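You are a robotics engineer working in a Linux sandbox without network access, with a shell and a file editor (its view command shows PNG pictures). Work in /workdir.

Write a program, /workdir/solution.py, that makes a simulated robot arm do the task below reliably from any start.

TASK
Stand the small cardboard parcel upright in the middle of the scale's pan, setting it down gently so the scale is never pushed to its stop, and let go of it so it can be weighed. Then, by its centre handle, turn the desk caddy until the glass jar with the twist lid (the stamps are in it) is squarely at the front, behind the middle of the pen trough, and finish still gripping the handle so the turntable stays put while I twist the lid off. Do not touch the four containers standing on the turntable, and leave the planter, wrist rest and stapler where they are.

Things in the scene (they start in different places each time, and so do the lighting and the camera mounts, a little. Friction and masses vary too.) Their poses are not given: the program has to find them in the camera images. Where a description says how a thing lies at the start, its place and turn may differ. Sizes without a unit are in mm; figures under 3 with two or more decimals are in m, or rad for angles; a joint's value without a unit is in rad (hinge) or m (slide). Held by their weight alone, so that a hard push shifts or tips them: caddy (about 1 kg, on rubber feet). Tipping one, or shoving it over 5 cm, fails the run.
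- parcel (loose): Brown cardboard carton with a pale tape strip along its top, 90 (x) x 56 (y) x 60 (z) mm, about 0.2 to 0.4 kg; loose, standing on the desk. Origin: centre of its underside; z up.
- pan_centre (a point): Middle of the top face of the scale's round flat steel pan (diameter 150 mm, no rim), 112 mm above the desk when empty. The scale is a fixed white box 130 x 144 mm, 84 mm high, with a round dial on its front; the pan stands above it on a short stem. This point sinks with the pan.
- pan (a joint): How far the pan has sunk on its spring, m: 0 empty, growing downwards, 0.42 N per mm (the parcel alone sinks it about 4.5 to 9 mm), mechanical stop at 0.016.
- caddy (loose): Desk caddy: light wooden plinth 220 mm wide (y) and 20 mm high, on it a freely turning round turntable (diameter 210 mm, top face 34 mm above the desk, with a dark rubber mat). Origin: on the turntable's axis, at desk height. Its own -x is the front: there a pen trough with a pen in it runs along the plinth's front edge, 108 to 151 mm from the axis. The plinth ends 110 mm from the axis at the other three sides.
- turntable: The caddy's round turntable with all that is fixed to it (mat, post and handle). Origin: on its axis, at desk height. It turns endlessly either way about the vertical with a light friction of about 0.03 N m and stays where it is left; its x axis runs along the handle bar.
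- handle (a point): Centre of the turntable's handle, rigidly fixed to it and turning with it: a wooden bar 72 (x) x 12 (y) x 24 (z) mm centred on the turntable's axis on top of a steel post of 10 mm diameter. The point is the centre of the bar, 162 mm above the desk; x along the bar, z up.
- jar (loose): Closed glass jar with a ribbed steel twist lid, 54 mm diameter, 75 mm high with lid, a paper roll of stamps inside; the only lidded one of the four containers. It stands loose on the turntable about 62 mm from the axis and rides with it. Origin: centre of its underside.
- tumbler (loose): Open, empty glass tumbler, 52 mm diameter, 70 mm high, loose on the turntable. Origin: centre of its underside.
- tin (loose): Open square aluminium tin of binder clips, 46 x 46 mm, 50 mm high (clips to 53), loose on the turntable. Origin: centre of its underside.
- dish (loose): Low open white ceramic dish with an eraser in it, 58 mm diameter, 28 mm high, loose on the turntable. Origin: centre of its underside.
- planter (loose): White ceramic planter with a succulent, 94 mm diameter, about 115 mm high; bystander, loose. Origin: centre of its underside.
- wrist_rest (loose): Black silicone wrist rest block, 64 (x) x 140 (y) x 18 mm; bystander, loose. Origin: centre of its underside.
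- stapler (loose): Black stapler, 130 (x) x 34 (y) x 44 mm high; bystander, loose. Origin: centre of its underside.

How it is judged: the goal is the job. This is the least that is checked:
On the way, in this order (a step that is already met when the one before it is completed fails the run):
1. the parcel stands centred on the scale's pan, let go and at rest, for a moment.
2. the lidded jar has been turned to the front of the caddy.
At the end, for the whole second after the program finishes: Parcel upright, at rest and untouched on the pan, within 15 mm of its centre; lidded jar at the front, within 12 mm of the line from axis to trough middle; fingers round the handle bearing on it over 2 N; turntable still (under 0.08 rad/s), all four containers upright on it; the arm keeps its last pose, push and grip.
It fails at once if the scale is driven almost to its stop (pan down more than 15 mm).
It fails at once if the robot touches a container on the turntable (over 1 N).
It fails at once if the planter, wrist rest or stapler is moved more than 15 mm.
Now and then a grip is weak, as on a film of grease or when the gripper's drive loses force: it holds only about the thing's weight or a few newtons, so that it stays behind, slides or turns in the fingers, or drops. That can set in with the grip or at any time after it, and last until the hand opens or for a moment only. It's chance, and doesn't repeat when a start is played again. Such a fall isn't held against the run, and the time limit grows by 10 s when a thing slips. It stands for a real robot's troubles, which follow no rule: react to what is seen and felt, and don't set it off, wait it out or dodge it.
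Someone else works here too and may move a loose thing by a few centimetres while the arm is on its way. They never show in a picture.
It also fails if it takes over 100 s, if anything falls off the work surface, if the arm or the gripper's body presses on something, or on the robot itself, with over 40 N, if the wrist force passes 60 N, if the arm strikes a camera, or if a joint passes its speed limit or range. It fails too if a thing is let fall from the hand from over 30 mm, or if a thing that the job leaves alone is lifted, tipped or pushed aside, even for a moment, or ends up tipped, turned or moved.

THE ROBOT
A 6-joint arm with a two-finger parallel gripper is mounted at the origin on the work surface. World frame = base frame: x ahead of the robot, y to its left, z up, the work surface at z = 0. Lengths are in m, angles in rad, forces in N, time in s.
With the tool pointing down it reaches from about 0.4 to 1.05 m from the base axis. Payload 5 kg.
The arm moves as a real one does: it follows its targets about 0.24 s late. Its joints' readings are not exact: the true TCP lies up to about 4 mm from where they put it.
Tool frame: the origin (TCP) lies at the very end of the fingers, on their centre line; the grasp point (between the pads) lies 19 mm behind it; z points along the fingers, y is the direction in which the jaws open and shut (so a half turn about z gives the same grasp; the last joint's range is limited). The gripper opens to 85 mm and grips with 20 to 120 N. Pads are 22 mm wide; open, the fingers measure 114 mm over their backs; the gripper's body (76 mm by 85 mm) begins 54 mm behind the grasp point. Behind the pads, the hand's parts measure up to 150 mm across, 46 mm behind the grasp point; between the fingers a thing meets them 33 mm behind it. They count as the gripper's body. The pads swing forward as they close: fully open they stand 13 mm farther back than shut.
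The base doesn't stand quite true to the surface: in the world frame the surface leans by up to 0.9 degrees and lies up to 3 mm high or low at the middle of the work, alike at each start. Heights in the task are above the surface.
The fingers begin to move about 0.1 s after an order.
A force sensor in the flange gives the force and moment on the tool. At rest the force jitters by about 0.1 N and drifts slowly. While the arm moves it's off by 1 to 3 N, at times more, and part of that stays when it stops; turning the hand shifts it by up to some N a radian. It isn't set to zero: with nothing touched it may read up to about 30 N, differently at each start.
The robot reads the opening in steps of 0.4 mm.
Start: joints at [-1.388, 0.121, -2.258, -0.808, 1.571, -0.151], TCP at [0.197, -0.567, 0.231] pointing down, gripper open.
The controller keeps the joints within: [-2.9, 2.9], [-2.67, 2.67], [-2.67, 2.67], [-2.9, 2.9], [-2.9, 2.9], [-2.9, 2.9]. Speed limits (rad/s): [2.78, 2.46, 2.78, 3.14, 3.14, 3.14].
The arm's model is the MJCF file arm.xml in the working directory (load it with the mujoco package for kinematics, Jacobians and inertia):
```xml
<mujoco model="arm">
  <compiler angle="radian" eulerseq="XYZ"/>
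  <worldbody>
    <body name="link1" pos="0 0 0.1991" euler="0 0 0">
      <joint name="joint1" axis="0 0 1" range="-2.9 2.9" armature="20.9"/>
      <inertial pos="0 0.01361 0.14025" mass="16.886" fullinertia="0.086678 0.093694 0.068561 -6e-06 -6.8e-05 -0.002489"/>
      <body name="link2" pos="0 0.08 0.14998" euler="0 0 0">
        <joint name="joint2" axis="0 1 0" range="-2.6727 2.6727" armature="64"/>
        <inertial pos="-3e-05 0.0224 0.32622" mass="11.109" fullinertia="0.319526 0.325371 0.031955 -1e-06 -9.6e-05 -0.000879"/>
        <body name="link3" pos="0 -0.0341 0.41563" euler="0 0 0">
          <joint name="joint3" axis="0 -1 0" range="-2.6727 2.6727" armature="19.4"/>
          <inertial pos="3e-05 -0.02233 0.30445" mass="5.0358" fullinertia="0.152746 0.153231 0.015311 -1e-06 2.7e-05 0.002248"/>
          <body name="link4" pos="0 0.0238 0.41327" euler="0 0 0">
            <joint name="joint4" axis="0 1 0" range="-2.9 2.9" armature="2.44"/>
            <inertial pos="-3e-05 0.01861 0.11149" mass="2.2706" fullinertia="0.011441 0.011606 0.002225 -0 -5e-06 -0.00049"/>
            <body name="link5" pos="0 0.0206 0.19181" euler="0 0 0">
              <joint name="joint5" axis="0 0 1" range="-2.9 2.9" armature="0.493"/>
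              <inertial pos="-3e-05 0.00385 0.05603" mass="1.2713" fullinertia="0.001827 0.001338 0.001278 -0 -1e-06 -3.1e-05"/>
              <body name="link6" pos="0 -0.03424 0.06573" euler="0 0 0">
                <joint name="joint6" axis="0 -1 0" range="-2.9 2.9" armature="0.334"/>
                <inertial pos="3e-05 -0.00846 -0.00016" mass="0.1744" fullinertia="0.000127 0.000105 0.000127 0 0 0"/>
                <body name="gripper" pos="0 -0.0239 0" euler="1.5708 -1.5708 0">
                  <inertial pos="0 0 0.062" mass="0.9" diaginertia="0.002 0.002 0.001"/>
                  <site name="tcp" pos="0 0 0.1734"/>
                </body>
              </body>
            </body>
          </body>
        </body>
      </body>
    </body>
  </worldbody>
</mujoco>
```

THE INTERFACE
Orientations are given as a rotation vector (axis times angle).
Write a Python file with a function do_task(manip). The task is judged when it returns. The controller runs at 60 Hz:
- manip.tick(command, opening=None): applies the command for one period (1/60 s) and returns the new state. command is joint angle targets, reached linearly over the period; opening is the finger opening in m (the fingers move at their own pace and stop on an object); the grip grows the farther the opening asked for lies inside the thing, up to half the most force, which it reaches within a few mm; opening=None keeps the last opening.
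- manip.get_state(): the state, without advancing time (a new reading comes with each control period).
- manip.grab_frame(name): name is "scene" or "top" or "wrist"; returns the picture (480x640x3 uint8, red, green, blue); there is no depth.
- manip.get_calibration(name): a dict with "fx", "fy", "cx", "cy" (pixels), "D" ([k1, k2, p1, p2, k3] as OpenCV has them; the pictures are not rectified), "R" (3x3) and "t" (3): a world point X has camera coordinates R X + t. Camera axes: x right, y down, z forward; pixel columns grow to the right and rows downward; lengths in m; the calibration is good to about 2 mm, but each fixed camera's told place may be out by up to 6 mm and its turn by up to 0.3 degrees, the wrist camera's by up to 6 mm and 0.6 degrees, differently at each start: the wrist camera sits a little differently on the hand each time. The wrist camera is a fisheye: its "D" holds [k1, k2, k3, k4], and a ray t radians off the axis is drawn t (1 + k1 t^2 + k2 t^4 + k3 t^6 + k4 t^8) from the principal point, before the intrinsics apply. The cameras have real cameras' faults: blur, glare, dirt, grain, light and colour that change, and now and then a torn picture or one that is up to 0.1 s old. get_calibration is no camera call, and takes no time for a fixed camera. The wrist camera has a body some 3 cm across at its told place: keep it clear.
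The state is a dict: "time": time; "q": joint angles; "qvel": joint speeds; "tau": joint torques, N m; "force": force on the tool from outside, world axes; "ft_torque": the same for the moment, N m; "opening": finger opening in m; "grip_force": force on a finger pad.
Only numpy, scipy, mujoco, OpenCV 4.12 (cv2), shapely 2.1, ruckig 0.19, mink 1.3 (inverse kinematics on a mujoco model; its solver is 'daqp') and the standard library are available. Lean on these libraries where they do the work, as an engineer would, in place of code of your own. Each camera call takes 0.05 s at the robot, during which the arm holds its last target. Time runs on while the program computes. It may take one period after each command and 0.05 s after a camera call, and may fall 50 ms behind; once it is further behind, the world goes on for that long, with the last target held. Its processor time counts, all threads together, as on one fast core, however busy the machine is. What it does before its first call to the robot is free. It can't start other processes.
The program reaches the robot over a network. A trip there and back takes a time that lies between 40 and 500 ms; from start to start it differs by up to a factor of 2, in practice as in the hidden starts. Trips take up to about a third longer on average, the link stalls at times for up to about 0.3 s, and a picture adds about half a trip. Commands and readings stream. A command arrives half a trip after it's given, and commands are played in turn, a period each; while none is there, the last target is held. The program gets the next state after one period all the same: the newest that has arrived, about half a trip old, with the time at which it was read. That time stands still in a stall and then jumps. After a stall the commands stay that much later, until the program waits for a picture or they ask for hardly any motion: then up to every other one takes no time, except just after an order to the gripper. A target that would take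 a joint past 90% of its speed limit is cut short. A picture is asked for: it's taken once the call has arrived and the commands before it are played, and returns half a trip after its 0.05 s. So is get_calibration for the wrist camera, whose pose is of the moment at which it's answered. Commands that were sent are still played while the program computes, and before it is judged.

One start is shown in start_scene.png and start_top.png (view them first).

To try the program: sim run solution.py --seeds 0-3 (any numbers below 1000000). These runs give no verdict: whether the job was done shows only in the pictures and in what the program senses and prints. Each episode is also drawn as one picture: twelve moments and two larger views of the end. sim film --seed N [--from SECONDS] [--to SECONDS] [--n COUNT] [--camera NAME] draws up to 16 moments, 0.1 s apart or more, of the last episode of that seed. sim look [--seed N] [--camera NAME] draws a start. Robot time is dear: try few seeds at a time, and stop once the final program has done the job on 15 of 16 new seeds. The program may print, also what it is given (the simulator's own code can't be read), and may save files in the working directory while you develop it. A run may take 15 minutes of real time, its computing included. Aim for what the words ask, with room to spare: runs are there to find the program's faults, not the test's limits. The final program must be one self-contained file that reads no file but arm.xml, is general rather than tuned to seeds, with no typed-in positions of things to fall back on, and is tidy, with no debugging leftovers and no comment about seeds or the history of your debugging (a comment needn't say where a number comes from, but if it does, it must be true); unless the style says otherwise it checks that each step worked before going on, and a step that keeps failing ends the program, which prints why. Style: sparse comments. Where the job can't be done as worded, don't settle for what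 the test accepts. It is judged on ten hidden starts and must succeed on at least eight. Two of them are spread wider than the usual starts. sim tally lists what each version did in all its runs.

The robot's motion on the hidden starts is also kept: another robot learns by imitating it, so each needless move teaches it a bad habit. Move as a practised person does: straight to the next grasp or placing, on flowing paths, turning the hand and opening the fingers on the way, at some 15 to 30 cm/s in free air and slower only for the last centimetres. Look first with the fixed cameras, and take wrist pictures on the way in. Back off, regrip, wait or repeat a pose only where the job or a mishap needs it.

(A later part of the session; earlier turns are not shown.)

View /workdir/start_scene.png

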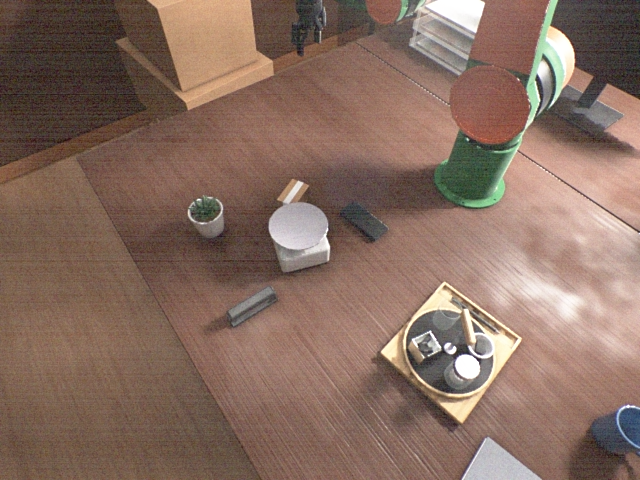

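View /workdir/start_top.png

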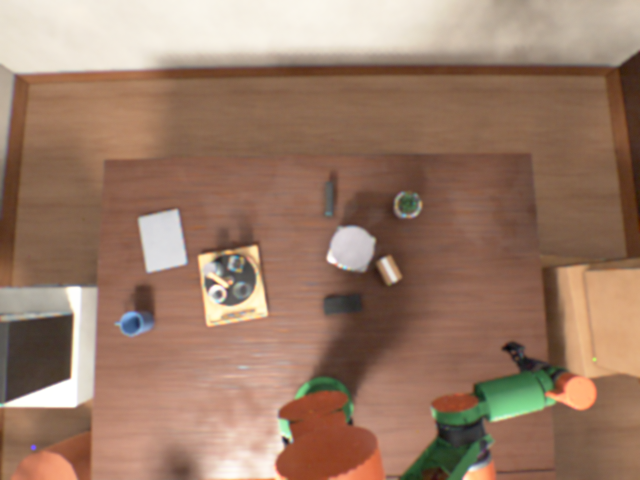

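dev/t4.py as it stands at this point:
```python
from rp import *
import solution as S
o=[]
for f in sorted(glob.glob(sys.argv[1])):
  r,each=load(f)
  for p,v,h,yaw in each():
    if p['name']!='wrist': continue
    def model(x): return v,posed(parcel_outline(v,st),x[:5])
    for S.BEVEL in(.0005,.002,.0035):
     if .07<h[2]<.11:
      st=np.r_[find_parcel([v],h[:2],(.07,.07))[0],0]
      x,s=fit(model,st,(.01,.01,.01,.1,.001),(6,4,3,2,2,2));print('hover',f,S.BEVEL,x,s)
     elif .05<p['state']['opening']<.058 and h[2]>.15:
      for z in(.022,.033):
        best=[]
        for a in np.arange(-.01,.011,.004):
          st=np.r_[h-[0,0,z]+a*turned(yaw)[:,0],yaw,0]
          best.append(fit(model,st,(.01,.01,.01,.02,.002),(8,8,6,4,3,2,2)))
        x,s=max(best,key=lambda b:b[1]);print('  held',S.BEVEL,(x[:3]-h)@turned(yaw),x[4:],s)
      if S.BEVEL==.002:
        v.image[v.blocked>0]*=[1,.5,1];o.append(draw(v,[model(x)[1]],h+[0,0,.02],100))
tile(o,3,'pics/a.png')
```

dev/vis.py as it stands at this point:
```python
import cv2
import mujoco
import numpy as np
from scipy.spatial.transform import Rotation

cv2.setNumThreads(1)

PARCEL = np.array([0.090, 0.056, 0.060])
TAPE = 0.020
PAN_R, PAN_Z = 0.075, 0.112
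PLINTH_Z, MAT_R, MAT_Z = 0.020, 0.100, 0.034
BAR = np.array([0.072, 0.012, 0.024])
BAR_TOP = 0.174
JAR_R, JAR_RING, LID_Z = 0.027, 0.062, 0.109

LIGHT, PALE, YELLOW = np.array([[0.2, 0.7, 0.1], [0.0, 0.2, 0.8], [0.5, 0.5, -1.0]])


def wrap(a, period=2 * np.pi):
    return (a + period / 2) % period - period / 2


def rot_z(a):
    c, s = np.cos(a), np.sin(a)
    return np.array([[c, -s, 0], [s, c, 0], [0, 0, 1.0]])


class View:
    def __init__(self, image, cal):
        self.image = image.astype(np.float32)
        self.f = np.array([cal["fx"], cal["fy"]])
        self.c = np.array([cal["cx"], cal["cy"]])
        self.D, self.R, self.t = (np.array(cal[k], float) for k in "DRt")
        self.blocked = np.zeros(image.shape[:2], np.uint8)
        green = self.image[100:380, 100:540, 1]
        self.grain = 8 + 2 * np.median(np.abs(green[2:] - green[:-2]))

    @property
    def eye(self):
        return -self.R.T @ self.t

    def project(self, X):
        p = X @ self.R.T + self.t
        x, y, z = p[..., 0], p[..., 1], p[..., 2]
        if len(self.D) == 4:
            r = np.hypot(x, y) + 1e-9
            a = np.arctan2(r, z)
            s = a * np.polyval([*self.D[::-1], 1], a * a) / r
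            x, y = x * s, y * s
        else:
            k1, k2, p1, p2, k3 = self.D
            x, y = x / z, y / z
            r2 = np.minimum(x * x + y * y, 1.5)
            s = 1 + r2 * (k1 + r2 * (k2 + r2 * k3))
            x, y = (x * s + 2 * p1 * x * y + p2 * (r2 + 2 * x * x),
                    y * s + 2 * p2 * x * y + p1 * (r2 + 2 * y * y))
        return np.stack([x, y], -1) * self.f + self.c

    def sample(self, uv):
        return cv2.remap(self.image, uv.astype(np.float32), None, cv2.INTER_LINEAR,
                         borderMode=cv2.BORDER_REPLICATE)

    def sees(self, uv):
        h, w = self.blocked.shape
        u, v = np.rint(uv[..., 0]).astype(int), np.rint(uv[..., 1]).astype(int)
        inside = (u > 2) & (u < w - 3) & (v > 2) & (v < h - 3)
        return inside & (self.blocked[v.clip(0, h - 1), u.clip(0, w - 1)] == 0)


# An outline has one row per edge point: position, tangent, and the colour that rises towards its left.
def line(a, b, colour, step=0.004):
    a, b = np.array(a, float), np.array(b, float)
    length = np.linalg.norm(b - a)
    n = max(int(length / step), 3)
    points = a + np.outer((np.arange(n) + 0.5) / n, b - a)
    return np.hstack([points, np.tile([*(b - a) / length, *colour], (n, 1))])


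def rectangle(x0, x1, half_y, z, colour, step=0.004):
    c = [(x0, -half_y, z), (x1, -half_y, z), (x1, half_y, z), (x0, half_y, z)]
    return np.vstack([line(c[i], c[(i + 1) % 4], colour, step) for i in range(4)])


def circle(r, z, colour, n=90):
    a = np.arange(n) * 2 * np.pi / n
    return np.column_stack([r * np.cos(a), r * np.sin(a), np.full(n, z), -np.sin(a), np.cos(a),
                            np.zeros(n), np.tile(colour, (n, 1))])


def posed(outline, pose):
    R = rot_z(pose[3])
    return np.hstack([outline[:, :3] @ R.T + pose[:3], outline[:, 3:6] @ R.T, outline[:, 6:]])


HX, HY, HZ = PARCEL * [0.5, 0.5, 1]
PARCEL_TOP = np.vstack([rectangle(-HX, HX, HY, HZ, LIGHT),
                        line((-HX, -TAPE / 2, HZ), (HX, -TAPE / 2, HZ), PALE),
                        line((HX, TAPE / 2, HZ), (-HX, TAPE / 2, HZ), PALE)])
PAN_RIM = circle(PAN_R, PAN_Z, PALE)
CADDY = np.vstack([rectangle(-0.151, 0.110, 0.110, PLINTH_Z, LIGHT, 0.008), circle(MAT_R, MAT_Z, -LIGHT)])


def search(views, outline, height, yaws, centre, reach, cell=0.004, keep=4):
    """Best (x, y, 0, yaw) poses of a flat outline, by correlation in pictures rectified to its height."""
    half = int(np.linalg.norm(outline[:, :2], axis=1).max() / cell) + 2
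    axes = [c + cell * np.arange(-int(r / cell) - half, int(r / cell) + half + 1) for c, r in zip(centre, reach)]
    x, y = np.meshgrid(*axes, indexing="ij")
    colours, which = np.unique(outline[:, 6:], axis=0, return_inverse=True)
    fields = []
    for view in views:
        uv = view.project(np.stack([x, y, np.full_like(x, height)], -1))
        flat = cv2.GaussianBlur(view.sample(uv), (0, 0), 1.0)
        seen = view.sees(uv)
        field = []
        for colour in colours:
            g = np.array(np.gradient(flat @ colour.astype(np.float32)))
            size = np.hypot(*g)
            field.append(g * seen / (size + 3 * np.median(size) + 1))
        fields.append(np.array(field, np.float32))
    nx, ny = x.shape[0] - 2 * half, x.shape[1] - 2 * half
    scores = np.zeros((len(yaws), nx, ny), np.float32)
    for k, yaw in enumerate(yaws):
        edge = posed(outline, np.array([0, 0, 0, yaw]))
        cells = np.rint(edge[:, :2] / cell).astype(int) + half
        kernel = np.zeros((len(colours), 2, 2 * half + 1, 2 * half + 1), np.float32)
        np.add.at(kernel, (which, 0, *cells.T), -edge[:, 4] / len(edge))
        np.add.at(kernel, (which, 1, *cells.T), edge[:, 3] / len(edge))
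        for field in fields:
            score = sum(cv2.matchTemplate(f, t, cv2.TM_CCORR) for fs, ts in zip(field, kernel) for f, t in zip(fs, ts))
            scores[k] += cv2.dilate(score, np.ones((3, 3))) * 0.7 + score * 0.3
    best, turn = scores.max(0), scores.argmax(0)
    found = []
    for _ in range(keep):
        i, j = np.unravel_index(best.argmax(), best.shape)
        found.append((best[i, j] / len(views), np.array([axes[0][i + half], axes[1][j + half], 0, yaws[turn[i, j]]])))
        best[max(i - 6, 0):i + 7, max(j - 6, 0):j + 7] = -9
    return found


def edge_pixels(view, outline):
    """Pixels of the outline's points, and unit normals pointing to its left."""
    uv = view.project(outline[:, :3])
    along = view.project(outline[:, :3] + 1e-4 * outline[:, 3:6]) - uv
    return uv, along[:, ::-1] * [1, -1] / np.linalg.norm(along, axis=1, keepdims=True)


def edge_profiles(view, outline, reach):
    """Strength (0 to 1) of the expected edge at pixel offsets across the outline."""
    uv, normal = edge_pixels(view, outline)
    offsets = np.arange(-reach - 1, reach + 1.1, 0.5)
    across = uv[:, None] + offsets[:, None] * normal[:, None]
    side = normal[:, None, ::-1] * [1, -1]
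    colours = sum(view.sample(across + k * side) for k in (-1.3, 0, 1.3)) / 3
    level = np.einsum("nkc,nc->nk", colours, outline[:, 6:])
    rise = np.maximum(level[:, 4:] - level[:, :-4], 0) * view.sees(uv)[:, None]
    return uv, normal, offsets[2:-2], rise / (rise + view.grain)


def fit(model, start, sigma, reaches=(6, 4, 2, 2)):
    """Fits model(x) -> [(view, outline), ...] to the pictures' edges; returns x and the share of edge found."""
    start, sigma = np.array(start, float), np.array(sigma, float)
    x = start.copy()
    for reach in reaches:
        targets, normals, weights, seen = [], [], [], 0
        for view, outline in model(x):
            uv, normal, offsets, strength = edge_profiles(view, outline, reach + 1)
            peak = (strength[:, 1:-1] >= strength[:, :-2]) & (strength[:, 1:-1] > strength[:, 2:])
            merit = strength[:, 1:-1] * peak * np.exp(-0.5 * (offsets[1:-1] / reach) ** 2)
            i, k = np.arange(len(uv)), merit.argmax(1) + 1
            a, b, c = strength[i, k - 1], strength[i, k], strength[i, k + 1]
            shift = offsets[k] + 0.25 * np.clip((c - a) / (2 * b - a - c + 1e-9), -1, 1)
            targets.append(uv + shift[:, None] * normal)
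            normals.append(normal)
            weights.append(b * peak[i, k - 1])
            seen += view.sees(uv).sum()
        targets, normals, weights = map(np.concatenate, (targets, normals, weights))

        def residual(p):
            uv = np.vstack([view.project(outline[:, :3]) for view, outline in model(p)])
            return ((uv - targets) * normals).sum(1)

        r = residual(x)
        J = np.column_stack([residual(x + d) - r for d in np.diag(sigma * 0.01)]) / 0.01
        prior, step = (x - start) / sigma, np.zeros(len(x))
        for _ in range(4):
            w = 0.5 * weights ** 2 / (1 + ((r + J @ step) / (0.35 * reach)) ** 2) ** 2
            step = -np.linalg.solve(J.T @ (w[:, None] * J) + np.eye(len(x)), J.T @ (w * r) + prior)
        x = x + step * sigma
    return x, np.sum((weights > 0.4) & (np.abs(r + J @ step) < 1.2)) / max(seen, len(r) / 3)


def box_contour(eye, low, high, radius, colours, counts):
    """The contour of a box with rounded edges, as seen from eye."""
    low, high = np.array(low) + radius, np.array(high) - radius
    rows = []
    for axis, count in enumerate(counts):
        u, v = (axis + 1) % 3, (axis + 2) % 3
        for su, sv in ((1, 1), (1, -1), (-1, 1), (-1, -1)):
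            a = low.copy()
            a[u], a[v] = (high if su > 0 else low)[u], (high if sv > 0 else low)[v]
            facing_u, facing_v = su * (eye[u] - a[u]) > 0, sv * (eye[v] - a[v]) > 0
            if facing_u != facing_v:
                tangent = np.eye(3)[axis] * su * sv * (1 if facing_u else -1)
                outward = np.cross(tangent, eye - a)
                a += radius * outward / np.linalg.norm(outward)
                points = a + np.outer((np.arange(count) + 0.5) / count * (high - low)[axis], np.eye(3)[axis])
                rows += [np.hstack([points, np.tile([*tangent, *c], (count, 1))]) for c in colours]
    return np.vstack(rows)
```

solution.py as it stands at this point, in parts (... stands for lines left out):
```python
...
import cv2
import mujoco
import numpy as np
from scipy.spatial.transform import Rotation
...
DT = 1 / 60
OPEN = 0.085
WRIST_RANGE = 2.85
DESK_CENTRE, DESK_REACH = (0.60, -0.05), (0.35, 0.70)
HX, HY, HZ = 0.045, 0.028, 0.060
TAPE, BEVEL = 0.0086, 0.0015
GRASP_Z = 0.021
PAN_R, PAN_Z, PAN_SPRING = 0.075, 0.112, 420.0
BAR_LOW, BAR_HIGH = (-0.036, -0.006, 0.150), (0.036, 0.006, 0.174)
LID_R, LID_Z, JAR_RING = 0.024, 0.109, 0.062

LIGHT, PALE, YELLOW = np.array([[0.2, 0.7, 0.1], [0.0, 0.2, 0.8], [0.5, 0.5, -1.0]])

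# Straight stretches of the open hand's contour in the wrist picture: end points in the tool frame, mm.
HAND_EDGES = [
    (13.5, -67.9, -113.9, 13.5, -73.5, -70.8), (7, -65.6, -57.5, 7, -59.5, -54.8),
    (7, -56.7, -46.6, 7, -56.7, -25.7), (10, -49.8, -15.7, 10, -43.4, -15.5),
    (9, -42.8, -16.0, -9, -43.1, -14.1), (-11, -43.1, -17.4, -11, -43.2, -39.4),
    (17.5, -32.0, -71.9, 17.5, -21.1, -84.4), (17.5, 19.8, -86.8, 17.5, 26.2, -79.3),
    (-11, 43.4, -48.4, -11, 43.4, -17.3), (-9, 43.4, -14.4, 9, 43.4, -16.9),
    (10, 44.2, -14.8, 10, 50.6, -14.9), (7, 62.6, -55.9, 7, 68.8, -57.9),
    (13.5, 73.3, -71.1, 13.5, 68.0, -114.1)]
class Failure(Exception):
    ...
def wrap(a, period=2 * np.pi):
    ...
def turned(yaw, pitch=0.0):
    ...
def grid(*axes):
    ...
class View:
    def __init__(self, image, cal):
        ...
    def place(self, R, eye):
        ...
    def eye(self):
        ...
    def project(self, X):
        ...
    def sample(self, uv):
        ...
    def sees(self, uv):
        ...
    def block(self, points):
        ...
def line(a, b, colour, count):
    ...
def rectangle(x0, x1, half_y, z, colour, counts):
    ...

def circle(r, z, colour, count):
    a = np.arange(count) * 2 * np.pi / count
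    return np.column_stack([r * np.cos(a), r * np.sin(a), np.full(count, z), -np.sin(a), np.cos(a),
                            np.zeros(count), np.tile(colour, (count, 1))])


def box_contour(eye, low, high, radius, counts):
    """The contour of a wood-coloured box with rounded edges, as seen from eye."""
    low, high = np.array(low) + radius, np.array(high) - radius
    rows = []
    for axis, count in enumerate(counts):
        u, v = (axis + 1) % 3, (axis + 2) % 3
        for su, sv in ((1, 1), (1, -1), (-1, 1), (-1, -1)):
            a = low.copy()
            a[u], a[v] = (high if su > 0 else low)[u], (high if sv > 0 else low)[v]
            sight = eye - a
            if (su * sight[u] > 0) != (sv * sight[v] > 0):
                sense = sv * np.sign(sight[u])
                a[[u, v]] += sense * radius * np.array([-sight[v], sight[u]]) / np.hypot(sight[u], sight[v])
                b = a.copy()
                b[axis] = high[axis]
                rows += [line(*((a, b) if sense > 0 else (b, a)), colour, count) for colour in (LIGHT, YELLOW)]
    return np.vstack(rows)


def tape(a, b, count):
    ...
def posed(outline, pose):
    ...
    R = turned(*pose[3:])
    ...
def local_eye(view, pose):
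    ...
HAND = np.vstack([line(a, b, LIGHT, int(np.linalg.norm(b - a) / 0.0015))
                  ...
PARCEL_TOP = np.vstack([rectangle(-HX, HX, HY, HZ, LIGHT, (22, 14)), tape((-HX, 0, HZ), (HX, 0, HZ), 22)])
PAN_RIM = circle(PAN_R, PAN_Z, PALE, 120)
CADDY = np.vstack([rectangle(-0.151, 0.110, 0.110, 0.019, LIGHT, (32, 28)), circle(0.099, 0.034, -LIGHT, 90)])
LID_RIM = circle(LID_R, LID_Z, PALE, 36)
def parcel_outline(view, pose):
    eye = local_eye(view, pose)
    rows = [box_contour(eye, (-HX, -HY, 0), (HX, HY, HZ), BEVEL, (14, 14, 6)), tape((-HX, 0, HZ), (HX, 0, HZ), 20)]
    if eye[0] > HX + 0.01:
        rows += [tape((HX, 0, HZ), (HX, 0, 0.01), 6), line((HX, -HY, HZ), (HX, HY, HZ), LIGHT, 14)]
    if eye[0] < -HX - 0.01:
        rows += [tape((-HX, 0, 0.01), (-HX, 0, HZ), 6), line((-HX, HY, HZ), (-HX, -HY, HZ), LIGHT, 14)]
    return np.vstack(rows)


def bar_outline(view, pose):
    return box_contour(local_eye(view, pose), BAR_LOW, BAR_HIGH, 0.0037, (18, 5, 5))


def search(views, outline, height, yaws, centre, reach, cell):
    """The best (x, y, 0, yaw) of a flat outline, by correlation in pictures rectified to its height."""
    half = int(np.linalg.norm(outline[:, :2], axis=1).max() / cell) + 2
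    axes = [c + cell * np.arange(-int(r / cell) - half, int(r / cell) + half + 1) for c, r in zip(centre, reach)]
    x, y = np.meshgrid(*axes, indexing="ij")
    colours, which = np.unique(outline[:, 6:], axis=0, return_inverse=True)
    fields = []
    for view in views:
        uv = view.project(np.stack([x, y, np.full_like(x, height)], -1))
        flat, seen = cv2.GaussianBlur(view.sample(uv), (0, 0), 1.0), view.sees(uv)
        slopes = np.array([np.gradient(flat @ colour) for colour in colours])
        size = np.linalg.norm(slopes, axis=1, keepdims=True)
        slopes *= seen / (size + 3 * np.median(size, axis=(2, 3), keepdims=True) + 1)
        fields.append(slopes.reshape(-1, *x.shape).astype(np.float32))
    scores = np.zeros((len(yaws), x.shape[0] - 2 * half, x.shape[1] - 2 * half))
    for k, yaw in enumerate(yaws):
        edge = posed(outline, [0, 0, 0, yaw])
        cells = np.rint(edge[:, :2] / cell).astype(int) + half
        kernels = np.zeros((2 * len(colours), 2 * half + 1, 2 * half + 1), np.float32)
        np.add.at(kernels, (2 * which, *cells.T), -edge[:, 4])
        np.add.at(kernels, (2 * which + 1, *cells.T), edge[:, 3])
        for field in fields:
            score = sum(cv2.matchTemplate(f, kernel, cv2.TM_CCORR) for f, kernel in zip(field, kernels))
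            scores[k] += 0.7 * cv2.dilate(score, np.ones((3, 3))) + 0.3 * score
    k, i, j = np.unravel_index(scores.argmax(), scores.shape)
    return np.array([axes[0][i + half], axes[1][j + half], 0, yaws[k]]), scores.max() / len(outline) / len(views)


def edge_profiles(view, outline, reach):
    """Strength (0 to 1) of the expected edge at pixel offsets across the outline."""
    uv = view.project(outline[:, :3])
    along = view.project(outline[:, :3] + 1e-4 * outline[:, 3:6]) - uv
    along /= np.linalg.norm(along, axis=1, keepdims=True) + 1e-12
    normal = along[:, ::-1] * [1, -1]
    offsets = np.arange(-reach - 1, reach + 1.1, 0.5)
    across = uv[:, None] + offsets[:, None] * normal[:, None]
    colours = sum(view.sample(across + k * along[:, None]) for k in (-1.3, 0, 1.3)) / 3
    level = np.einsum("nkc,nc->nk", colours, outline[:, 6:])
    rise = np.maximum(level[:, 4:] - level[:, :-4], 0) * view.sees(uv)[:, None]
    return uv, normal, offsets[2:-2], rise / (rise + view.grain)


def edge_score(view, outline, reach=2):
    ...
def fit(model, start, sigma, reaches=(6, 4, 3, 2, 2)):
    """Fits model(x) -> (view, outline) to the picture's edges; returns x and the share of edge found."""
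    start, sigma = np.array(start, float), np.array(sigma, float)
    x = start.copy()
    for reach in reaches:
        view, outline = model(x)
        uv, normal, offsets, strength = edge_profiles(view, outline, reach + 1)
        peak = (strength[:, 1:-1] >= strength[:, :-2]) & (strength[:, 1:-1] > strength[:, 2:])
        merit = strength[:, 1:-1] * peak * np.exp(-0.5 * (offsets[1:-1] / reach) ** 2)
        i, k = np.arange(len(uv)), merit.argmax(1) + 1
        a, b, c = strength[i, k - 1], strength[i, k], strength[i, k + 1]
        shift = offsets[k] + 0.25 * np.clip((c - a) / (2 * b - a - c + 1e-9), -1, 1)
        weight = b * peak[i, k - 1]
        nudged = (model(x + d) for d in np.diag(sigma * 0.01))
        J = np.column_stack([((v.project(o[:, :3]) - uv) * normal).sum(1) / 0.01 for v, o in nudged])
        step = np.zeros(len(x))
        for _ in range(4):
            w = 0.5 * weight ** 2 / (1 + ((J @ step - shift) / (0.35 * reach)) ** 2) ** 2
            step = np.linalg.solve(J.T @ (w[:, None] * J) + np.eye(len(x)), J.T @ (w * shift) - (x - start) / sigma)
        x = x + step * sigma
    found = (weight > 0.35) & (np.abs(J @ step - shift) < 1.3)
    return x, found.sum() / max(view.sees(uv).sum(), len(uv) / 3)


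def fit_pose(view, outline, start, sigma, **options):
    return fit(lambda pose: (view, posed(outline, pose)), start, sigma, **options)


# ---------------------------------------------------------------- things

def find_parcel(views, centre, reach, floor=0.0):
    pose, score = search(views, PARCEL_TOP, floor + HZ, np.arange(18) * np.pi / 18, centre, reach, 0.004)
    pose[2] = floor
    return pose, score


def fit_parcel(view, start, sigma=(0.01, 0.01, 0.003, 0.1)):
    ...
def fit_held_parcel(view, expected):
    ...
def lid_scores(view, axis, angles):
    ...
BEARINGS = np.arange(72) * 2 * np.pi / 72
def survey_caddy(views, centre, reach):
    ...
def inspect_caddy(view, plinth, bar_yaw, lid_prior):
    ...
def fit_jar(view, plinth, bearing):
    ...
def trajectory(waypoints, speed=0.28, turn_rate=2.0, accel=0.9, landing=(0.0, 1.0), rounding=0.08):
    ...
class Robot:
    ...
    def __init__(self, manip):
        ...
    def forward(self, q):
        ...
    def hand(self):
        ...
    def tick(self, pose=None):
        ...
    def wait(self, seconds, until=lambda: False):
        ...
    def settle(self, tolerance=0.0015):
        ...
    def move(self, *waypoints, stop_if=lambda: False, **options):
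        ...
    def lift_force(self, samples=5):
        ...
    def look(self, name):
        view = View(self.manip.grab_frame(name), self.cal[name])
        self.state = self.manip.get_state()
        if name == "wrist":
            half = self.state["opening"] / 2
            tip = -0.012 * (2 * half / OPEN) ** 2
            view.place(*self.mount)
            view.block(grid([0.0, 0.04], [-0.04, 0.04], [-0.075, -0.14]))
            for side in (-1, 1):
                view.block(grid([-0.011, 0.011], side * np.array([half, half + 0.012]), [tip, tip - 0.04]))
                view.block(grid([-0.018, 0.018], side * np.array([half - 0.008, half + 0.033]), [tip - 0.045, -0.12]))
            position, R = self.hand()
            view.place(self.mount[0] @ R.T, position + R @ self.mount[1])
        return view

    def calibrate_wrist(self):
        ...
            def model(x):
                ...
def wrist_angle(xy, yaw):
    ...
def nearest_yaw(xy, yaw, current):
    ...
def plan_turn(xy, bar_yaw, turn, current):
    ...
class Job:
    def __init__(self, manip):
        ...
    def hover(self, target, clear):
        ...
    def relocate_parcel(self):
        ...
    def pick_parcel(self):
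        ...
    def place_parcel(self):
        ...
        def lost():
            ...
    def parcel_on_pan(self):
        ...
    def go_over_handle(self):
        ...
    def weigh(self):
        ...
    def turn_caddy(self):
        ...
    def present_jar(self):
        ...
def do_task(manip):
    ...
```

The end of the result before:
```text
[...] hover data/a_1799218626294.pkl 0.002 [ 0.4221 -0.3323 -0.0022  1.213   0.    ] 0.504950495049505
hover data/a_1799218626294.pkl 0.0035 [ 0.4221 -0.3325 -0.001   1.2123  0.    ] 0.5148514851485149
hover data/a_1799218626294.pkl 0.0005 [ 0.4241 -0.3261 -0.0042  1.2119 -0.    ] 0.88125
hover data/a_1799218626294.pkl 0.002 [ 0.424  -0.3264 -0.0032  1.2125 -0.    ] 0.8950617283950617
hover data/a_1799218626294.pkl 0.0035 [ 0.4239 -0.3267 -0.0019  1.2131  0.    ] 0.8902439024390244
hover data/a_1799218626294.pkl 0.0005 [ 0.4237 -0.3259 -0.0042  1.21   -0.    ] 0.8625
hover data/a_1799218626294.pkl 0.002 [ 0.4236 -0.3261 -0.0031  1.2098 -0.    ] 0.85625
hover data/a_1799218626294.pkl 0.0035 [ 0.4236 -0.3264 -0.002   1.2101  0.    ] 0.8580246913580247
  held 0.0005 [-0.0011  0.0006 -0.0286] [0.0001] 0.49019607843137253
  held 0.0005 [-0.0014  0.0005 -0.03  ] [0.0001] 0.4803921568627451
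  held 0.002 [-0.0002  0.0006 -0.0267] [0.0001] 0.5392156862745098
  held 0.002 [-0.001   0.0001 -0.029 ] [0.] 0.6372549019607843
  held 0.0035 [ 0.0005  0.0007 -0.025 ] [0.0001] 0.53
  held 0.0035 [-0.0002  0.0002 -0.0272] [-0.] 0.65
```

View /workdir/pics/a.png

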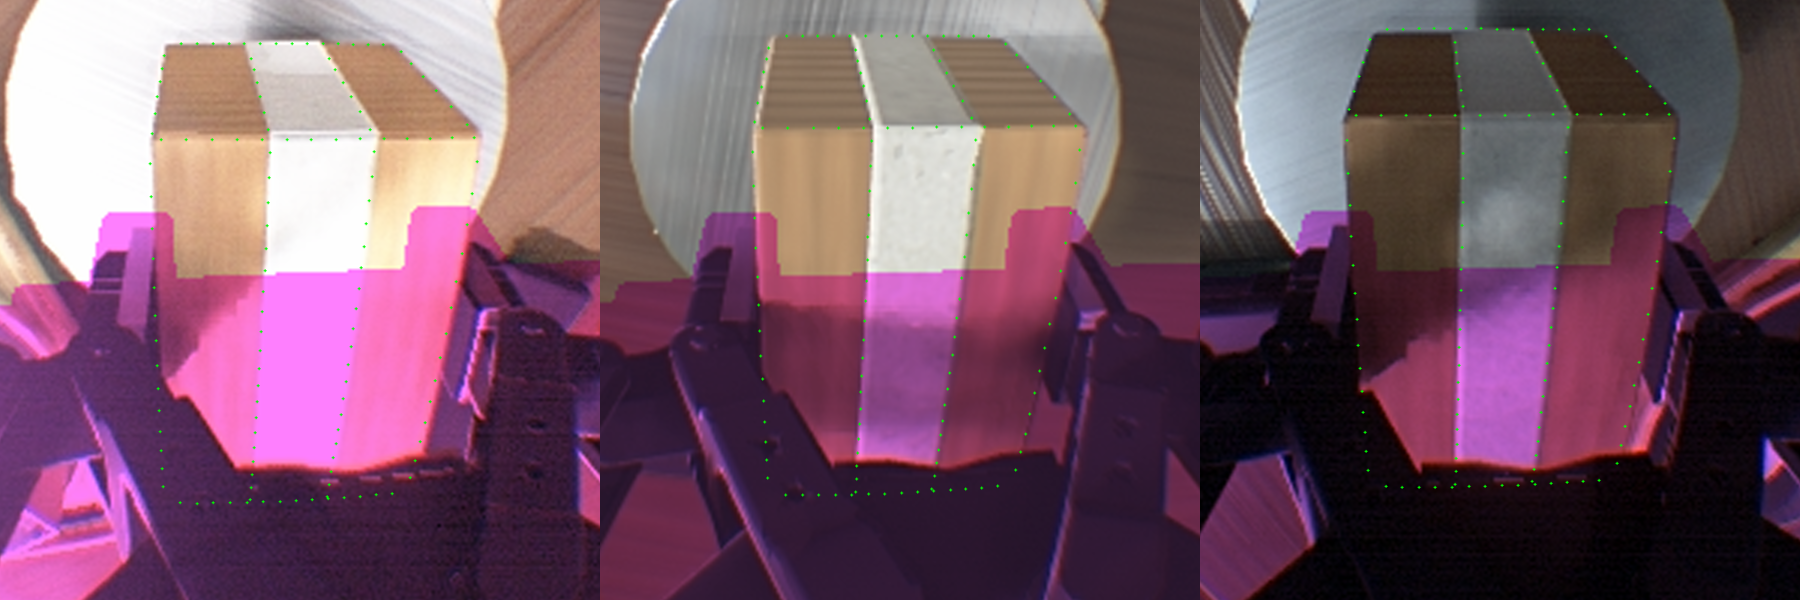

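```bash
cd /workdir; python - <<'E'
s=open('solution.py').read()
def rep(a,b):
    global s
    assert a in s,a
    s=s.replace(a,b)
rep("LIGHT, PALE, YELLOW = np.array([[0.2, 0.7, 0.1], [0.0, 0.2, 0.8], [0.5, 0.5, -1.0]])","LIGHT, PALE, YELLOW, ANY = np.array([[0.2, 0.7, 0.1], [0.0, 0.2, 0.8], [0.5, 0.5, -1.0], [0, 0, 0]])")
rep("radius, counts):","radius, colours, counts):")
rep("for colour in (LIGHT, YELLOW)]","for colour in colours]")
rep("of a wood-coloured box","of a box")
rep("BEVEL, (14, 14, 6)), tape((-HX, 0, HZ), (HX, 0, HZ), 20)]","BEVEL, [ANY], (26, 18, 10)),\n            tape((-HX, 0, HZ), (HX, 0, HZ), 20)]")
rep("0.0037, (18","0.0037, [LIGHT, YELLOW], (18")
rep("""    level = np.einsum("nkc,nc->nk", colours, outline[:, 6:])
    rise = np.maximum(level[:, 4:] - level[:, :-4], 0) * view.sees(uv)[:, None]
""","""    change = colours[:, 4:] - colours[:, :-4]
    rise = np.where(outline[:, 6:].any(1)[:, None], np.einsum("nkc,nc->nk", change, outline[:, 6:]),
                    0.5 * np.linalg.norm(change, axis=2)).clip(0) * view.sees(uv)[:, None]
""")
rep("merit = strength[:, 1:-1] * peak","merit = strength[:, 1:-1] ** 2 * peak")
rep("view.block(grid([0.0, 0.04], [-0.04, 0.04], [-0.075, -0.14]))","view.block(np.vstack([grid([0.012], [-0.04, 0.04], [-0.071]), grid([0.03], [-0.05, 0.05], [-0.16])]))")
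rep("def find_parcel(views, centre, reach, floor=0.0):","def find_parcel(views, centre, reach, floor=0.0):\n    cell = 0.002 if max(reach) < 0.1 else 0.004")
rep("centre, reach, 0.004)\n    pose[2]","centre, reach, cell)\n    pose[2]")
open('solution.py','w').write(s)
E
python dev/t4.py 'data/[ac][_o]*'
```

View /workdir/pics/a.png

```text
hover data/a_1799218548194.pkl 0.0005 [ 0.48   -0.291  -0.003   2.3933 -0.    ] 1.0
hover data/a_1799218548194.pkl 0.002 [ 0.4803 -0.2913 -0.0015  2.3936 -0.    ] 1.0
hover data/a_1799218548194.pkl 0.0035 [ 0.4805 -0.2914 -0.0001  2.3936  0.    ] 1.0
  held 0.0005 [-0.0043  0.0002 -0.027 ] [0.0001] 0.9393939393939394
  held 0.0005 [-0.0046  0.0003 -0.0278] [-0.] 0.89
  held 0.002 [-0.0037  0.0002 -0.0257] [0.] 0.9387755102040817
  held 0.002 [-0.0038  0.0002 -0.026 ] [-0.] 0.9595959595959596
  held 0.0035 [-0.0031  0.0004 -0.0245] [-0.0001] 0.9693877551020408
  held 0.0035 [-0.0032  0.0003 -0.025 ] [-0.0001] 0.9795918367346939
hover data/a_1799218549530.pkl 0.0005 [ 0.4708 -0.5243 -0.0068  0.1572 -0.    ] 1.0
hover data/a_1799218549530.pkl 0.002 [ 0.4712 -0.5239 -0.0052  0.1588 -0.    ] 1.0
hover data/a_1799218549530.pkl 0.0035 [ 0.4716 -0.5236 -0.0035  0.1605 -0.    ] 1.0
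  held 0.0005 [-0.0008  0.0001 -0.0252] [0.0002] 0.9504950495049505
  held 0.0005 [-0.0008  0.     -0.0254] [0.0002] 0.9504950495049505
  held 0.002 [-0.0003  0.0002 -0.0242] [0.0001] 0.92
  held 0.002 [-0.0005  0.0001 -0.0247] [0.0001] 0.93
  held 0.0035 [-0.0002  0.0002 -0.0241] [0.] 0.82
  held 0.0035 [-0.0006  0.0001 -0.0251] [-0.] 0.83
hover data/a_1799218626294.pkl 0.0005 [ 0.4243 -0.3265 -0.0032  1.2134 -0.    ] 0.9942528735632183
hover data/a_1799218626294.pkl 0.002 [ 0.4242 -0.3268 -0.0018  1.2135 -0.    ] 0.9942528735632183
hover data/a_1799218626294.pkl 0.0035 [ 0.4242 -0.327  -0.0002  1.2142 -0.    ] 0.9885057471264368
hover data/a_1799218626294.pkl 0.0005 [ 0.4241 -0.326  -0.004   1.2119 -0.    ] 0.9885057471264368
hover data/a_1799218626294.pkl 0.002 [ 0.424  -0.3264 -0.0026  1.2119 -0.    ] 1.0
hover data/a_1799218626294.pkl 0.0035 [ 0.424  -0.3267 -0.001   1.2117 -0.    ] 0.9827586206896551
hover data/a_1799218626294.pkl 0.0005 [ 0.4237 -0.3257 -0.0042  1.2105 -0.    ] 0.9770114942528736
hover data/a_1799218626294.pkl 0.002 [ 0.4236 -0.3261 -0.0027  1.2101 -0.    ] 0.9885057471264368
hover data/a_1799218626294.pkl 0.0035 [ 0.4236 -0.3264 -0.0013  1.2101 -0.    ] 0.9770114942528736
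  held 0.0005 [-0.0017  0.0004 -0.0274] [0.] 0.8811881188118812
  held 0.0005 [-0.0018  0.0004 -0.0277] [-0.] 0.8811881188118812
  held 0.002 [-0.0006  0.0005 -0.0272] [0.0001] 0.9901960784313726
  held 0.002 [-0.0007  0.0004 -0.0279] [0.0001] 0.9411764705882353
  held 0.0035 [-0.0001  0.0005 -0.0268] [0.0001] 0.9509803921568627
  held 0.0035 [-0.0003  0.0005 -0.0271] [0.0001] 0.9411764705882353
hover data/col_1799217889941.pkl 0.0005 [ 0.4696 -0.523  -0.0095  0.1563  0.    ] 1.0
hover data/col_1799217889941.pkl 0.002 [ 0.47   -0.5227 -0.0078  0.157   0.    ] 1.0
hover data/col_1799217889941.pkl 0.0035 [ 0.4705 -0.5224 -0.0061  0.1578  0.    ] 1.0
hover data/col_1799217940668.pkl 0.0005 [ 0.4782 -0.2895 -0.0058  2.3944 -0.    ] 1.0
hover data/col_1799217940668.pkl 0.002 [ 0.4785 -0.2897 -0.0042  2.3945 -0.    ] 1.0
hover data/col_1799217940668.pkl 0.0035 [ 0.4787 -0.2899 -0.0028  2.3942 -0.    ] 1.0
  held 0.0005 [ 0.0026 -0.0004 -0.0303] [-0.0001] 0.8518518518518519
  held 0.0005 [ 0.0025 -0.0005 -0.0305] [-0.0001] 0.8425925925925926
  held 0.002 [ 0.0031 -0.0005 -0.0294] [-0.0001] 0.8333333333333334
  held 0.002 [ 0.0031 -0.0005 -0.0297] [-0.0001] 0.8425925925925926
  held 0.0035 [ 0.0036 -0.0008 -0.0298] [0.0001] 0.7798165137614679
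  held 0.0035 [ 0.0036 -0.0008 -0.0303] [0.0001] 0.7889908256880734
hover data/col_1799217942296.pkl 0.0005 [ 0.4226 -0.325  -0.0057  1.2132 -0.    ] 0.9942528735632183
hover data/col_1799217942296.pkl 0.002 [ 0.4226 -0.3253 -0.0042  1.2127 -0.    ] 0.9770114942528736
hover data/col_1799217942296.pkl 0.0035 [ 0.4226 -0.3256 -0.0027  1.2125 -0.    ] 0.9770114942528736
  held 0.0005 [ 0.0114  0.0002 -0.0304] [0.] 0.8813559322033898
  held 0.0005 [ 0.0113  0.0002 -0.0311] [0.] 0.8898305084745762
  held 0.002 [ 0.0117  0.0003 -0.0304] [0.0001] 0.8389830508474576
  held 0.002 [ 0.0117  0.0003 -0.0308] [0.] 0.8559322033898306
  held 0.0035 [ 0.0123  0.0004 -0.0296] [0.0001] 0.8813559322033898
  held 0.0035 [ 0.0122  0.0004 -0.0301] [0.0001] 0.864406779661017
```

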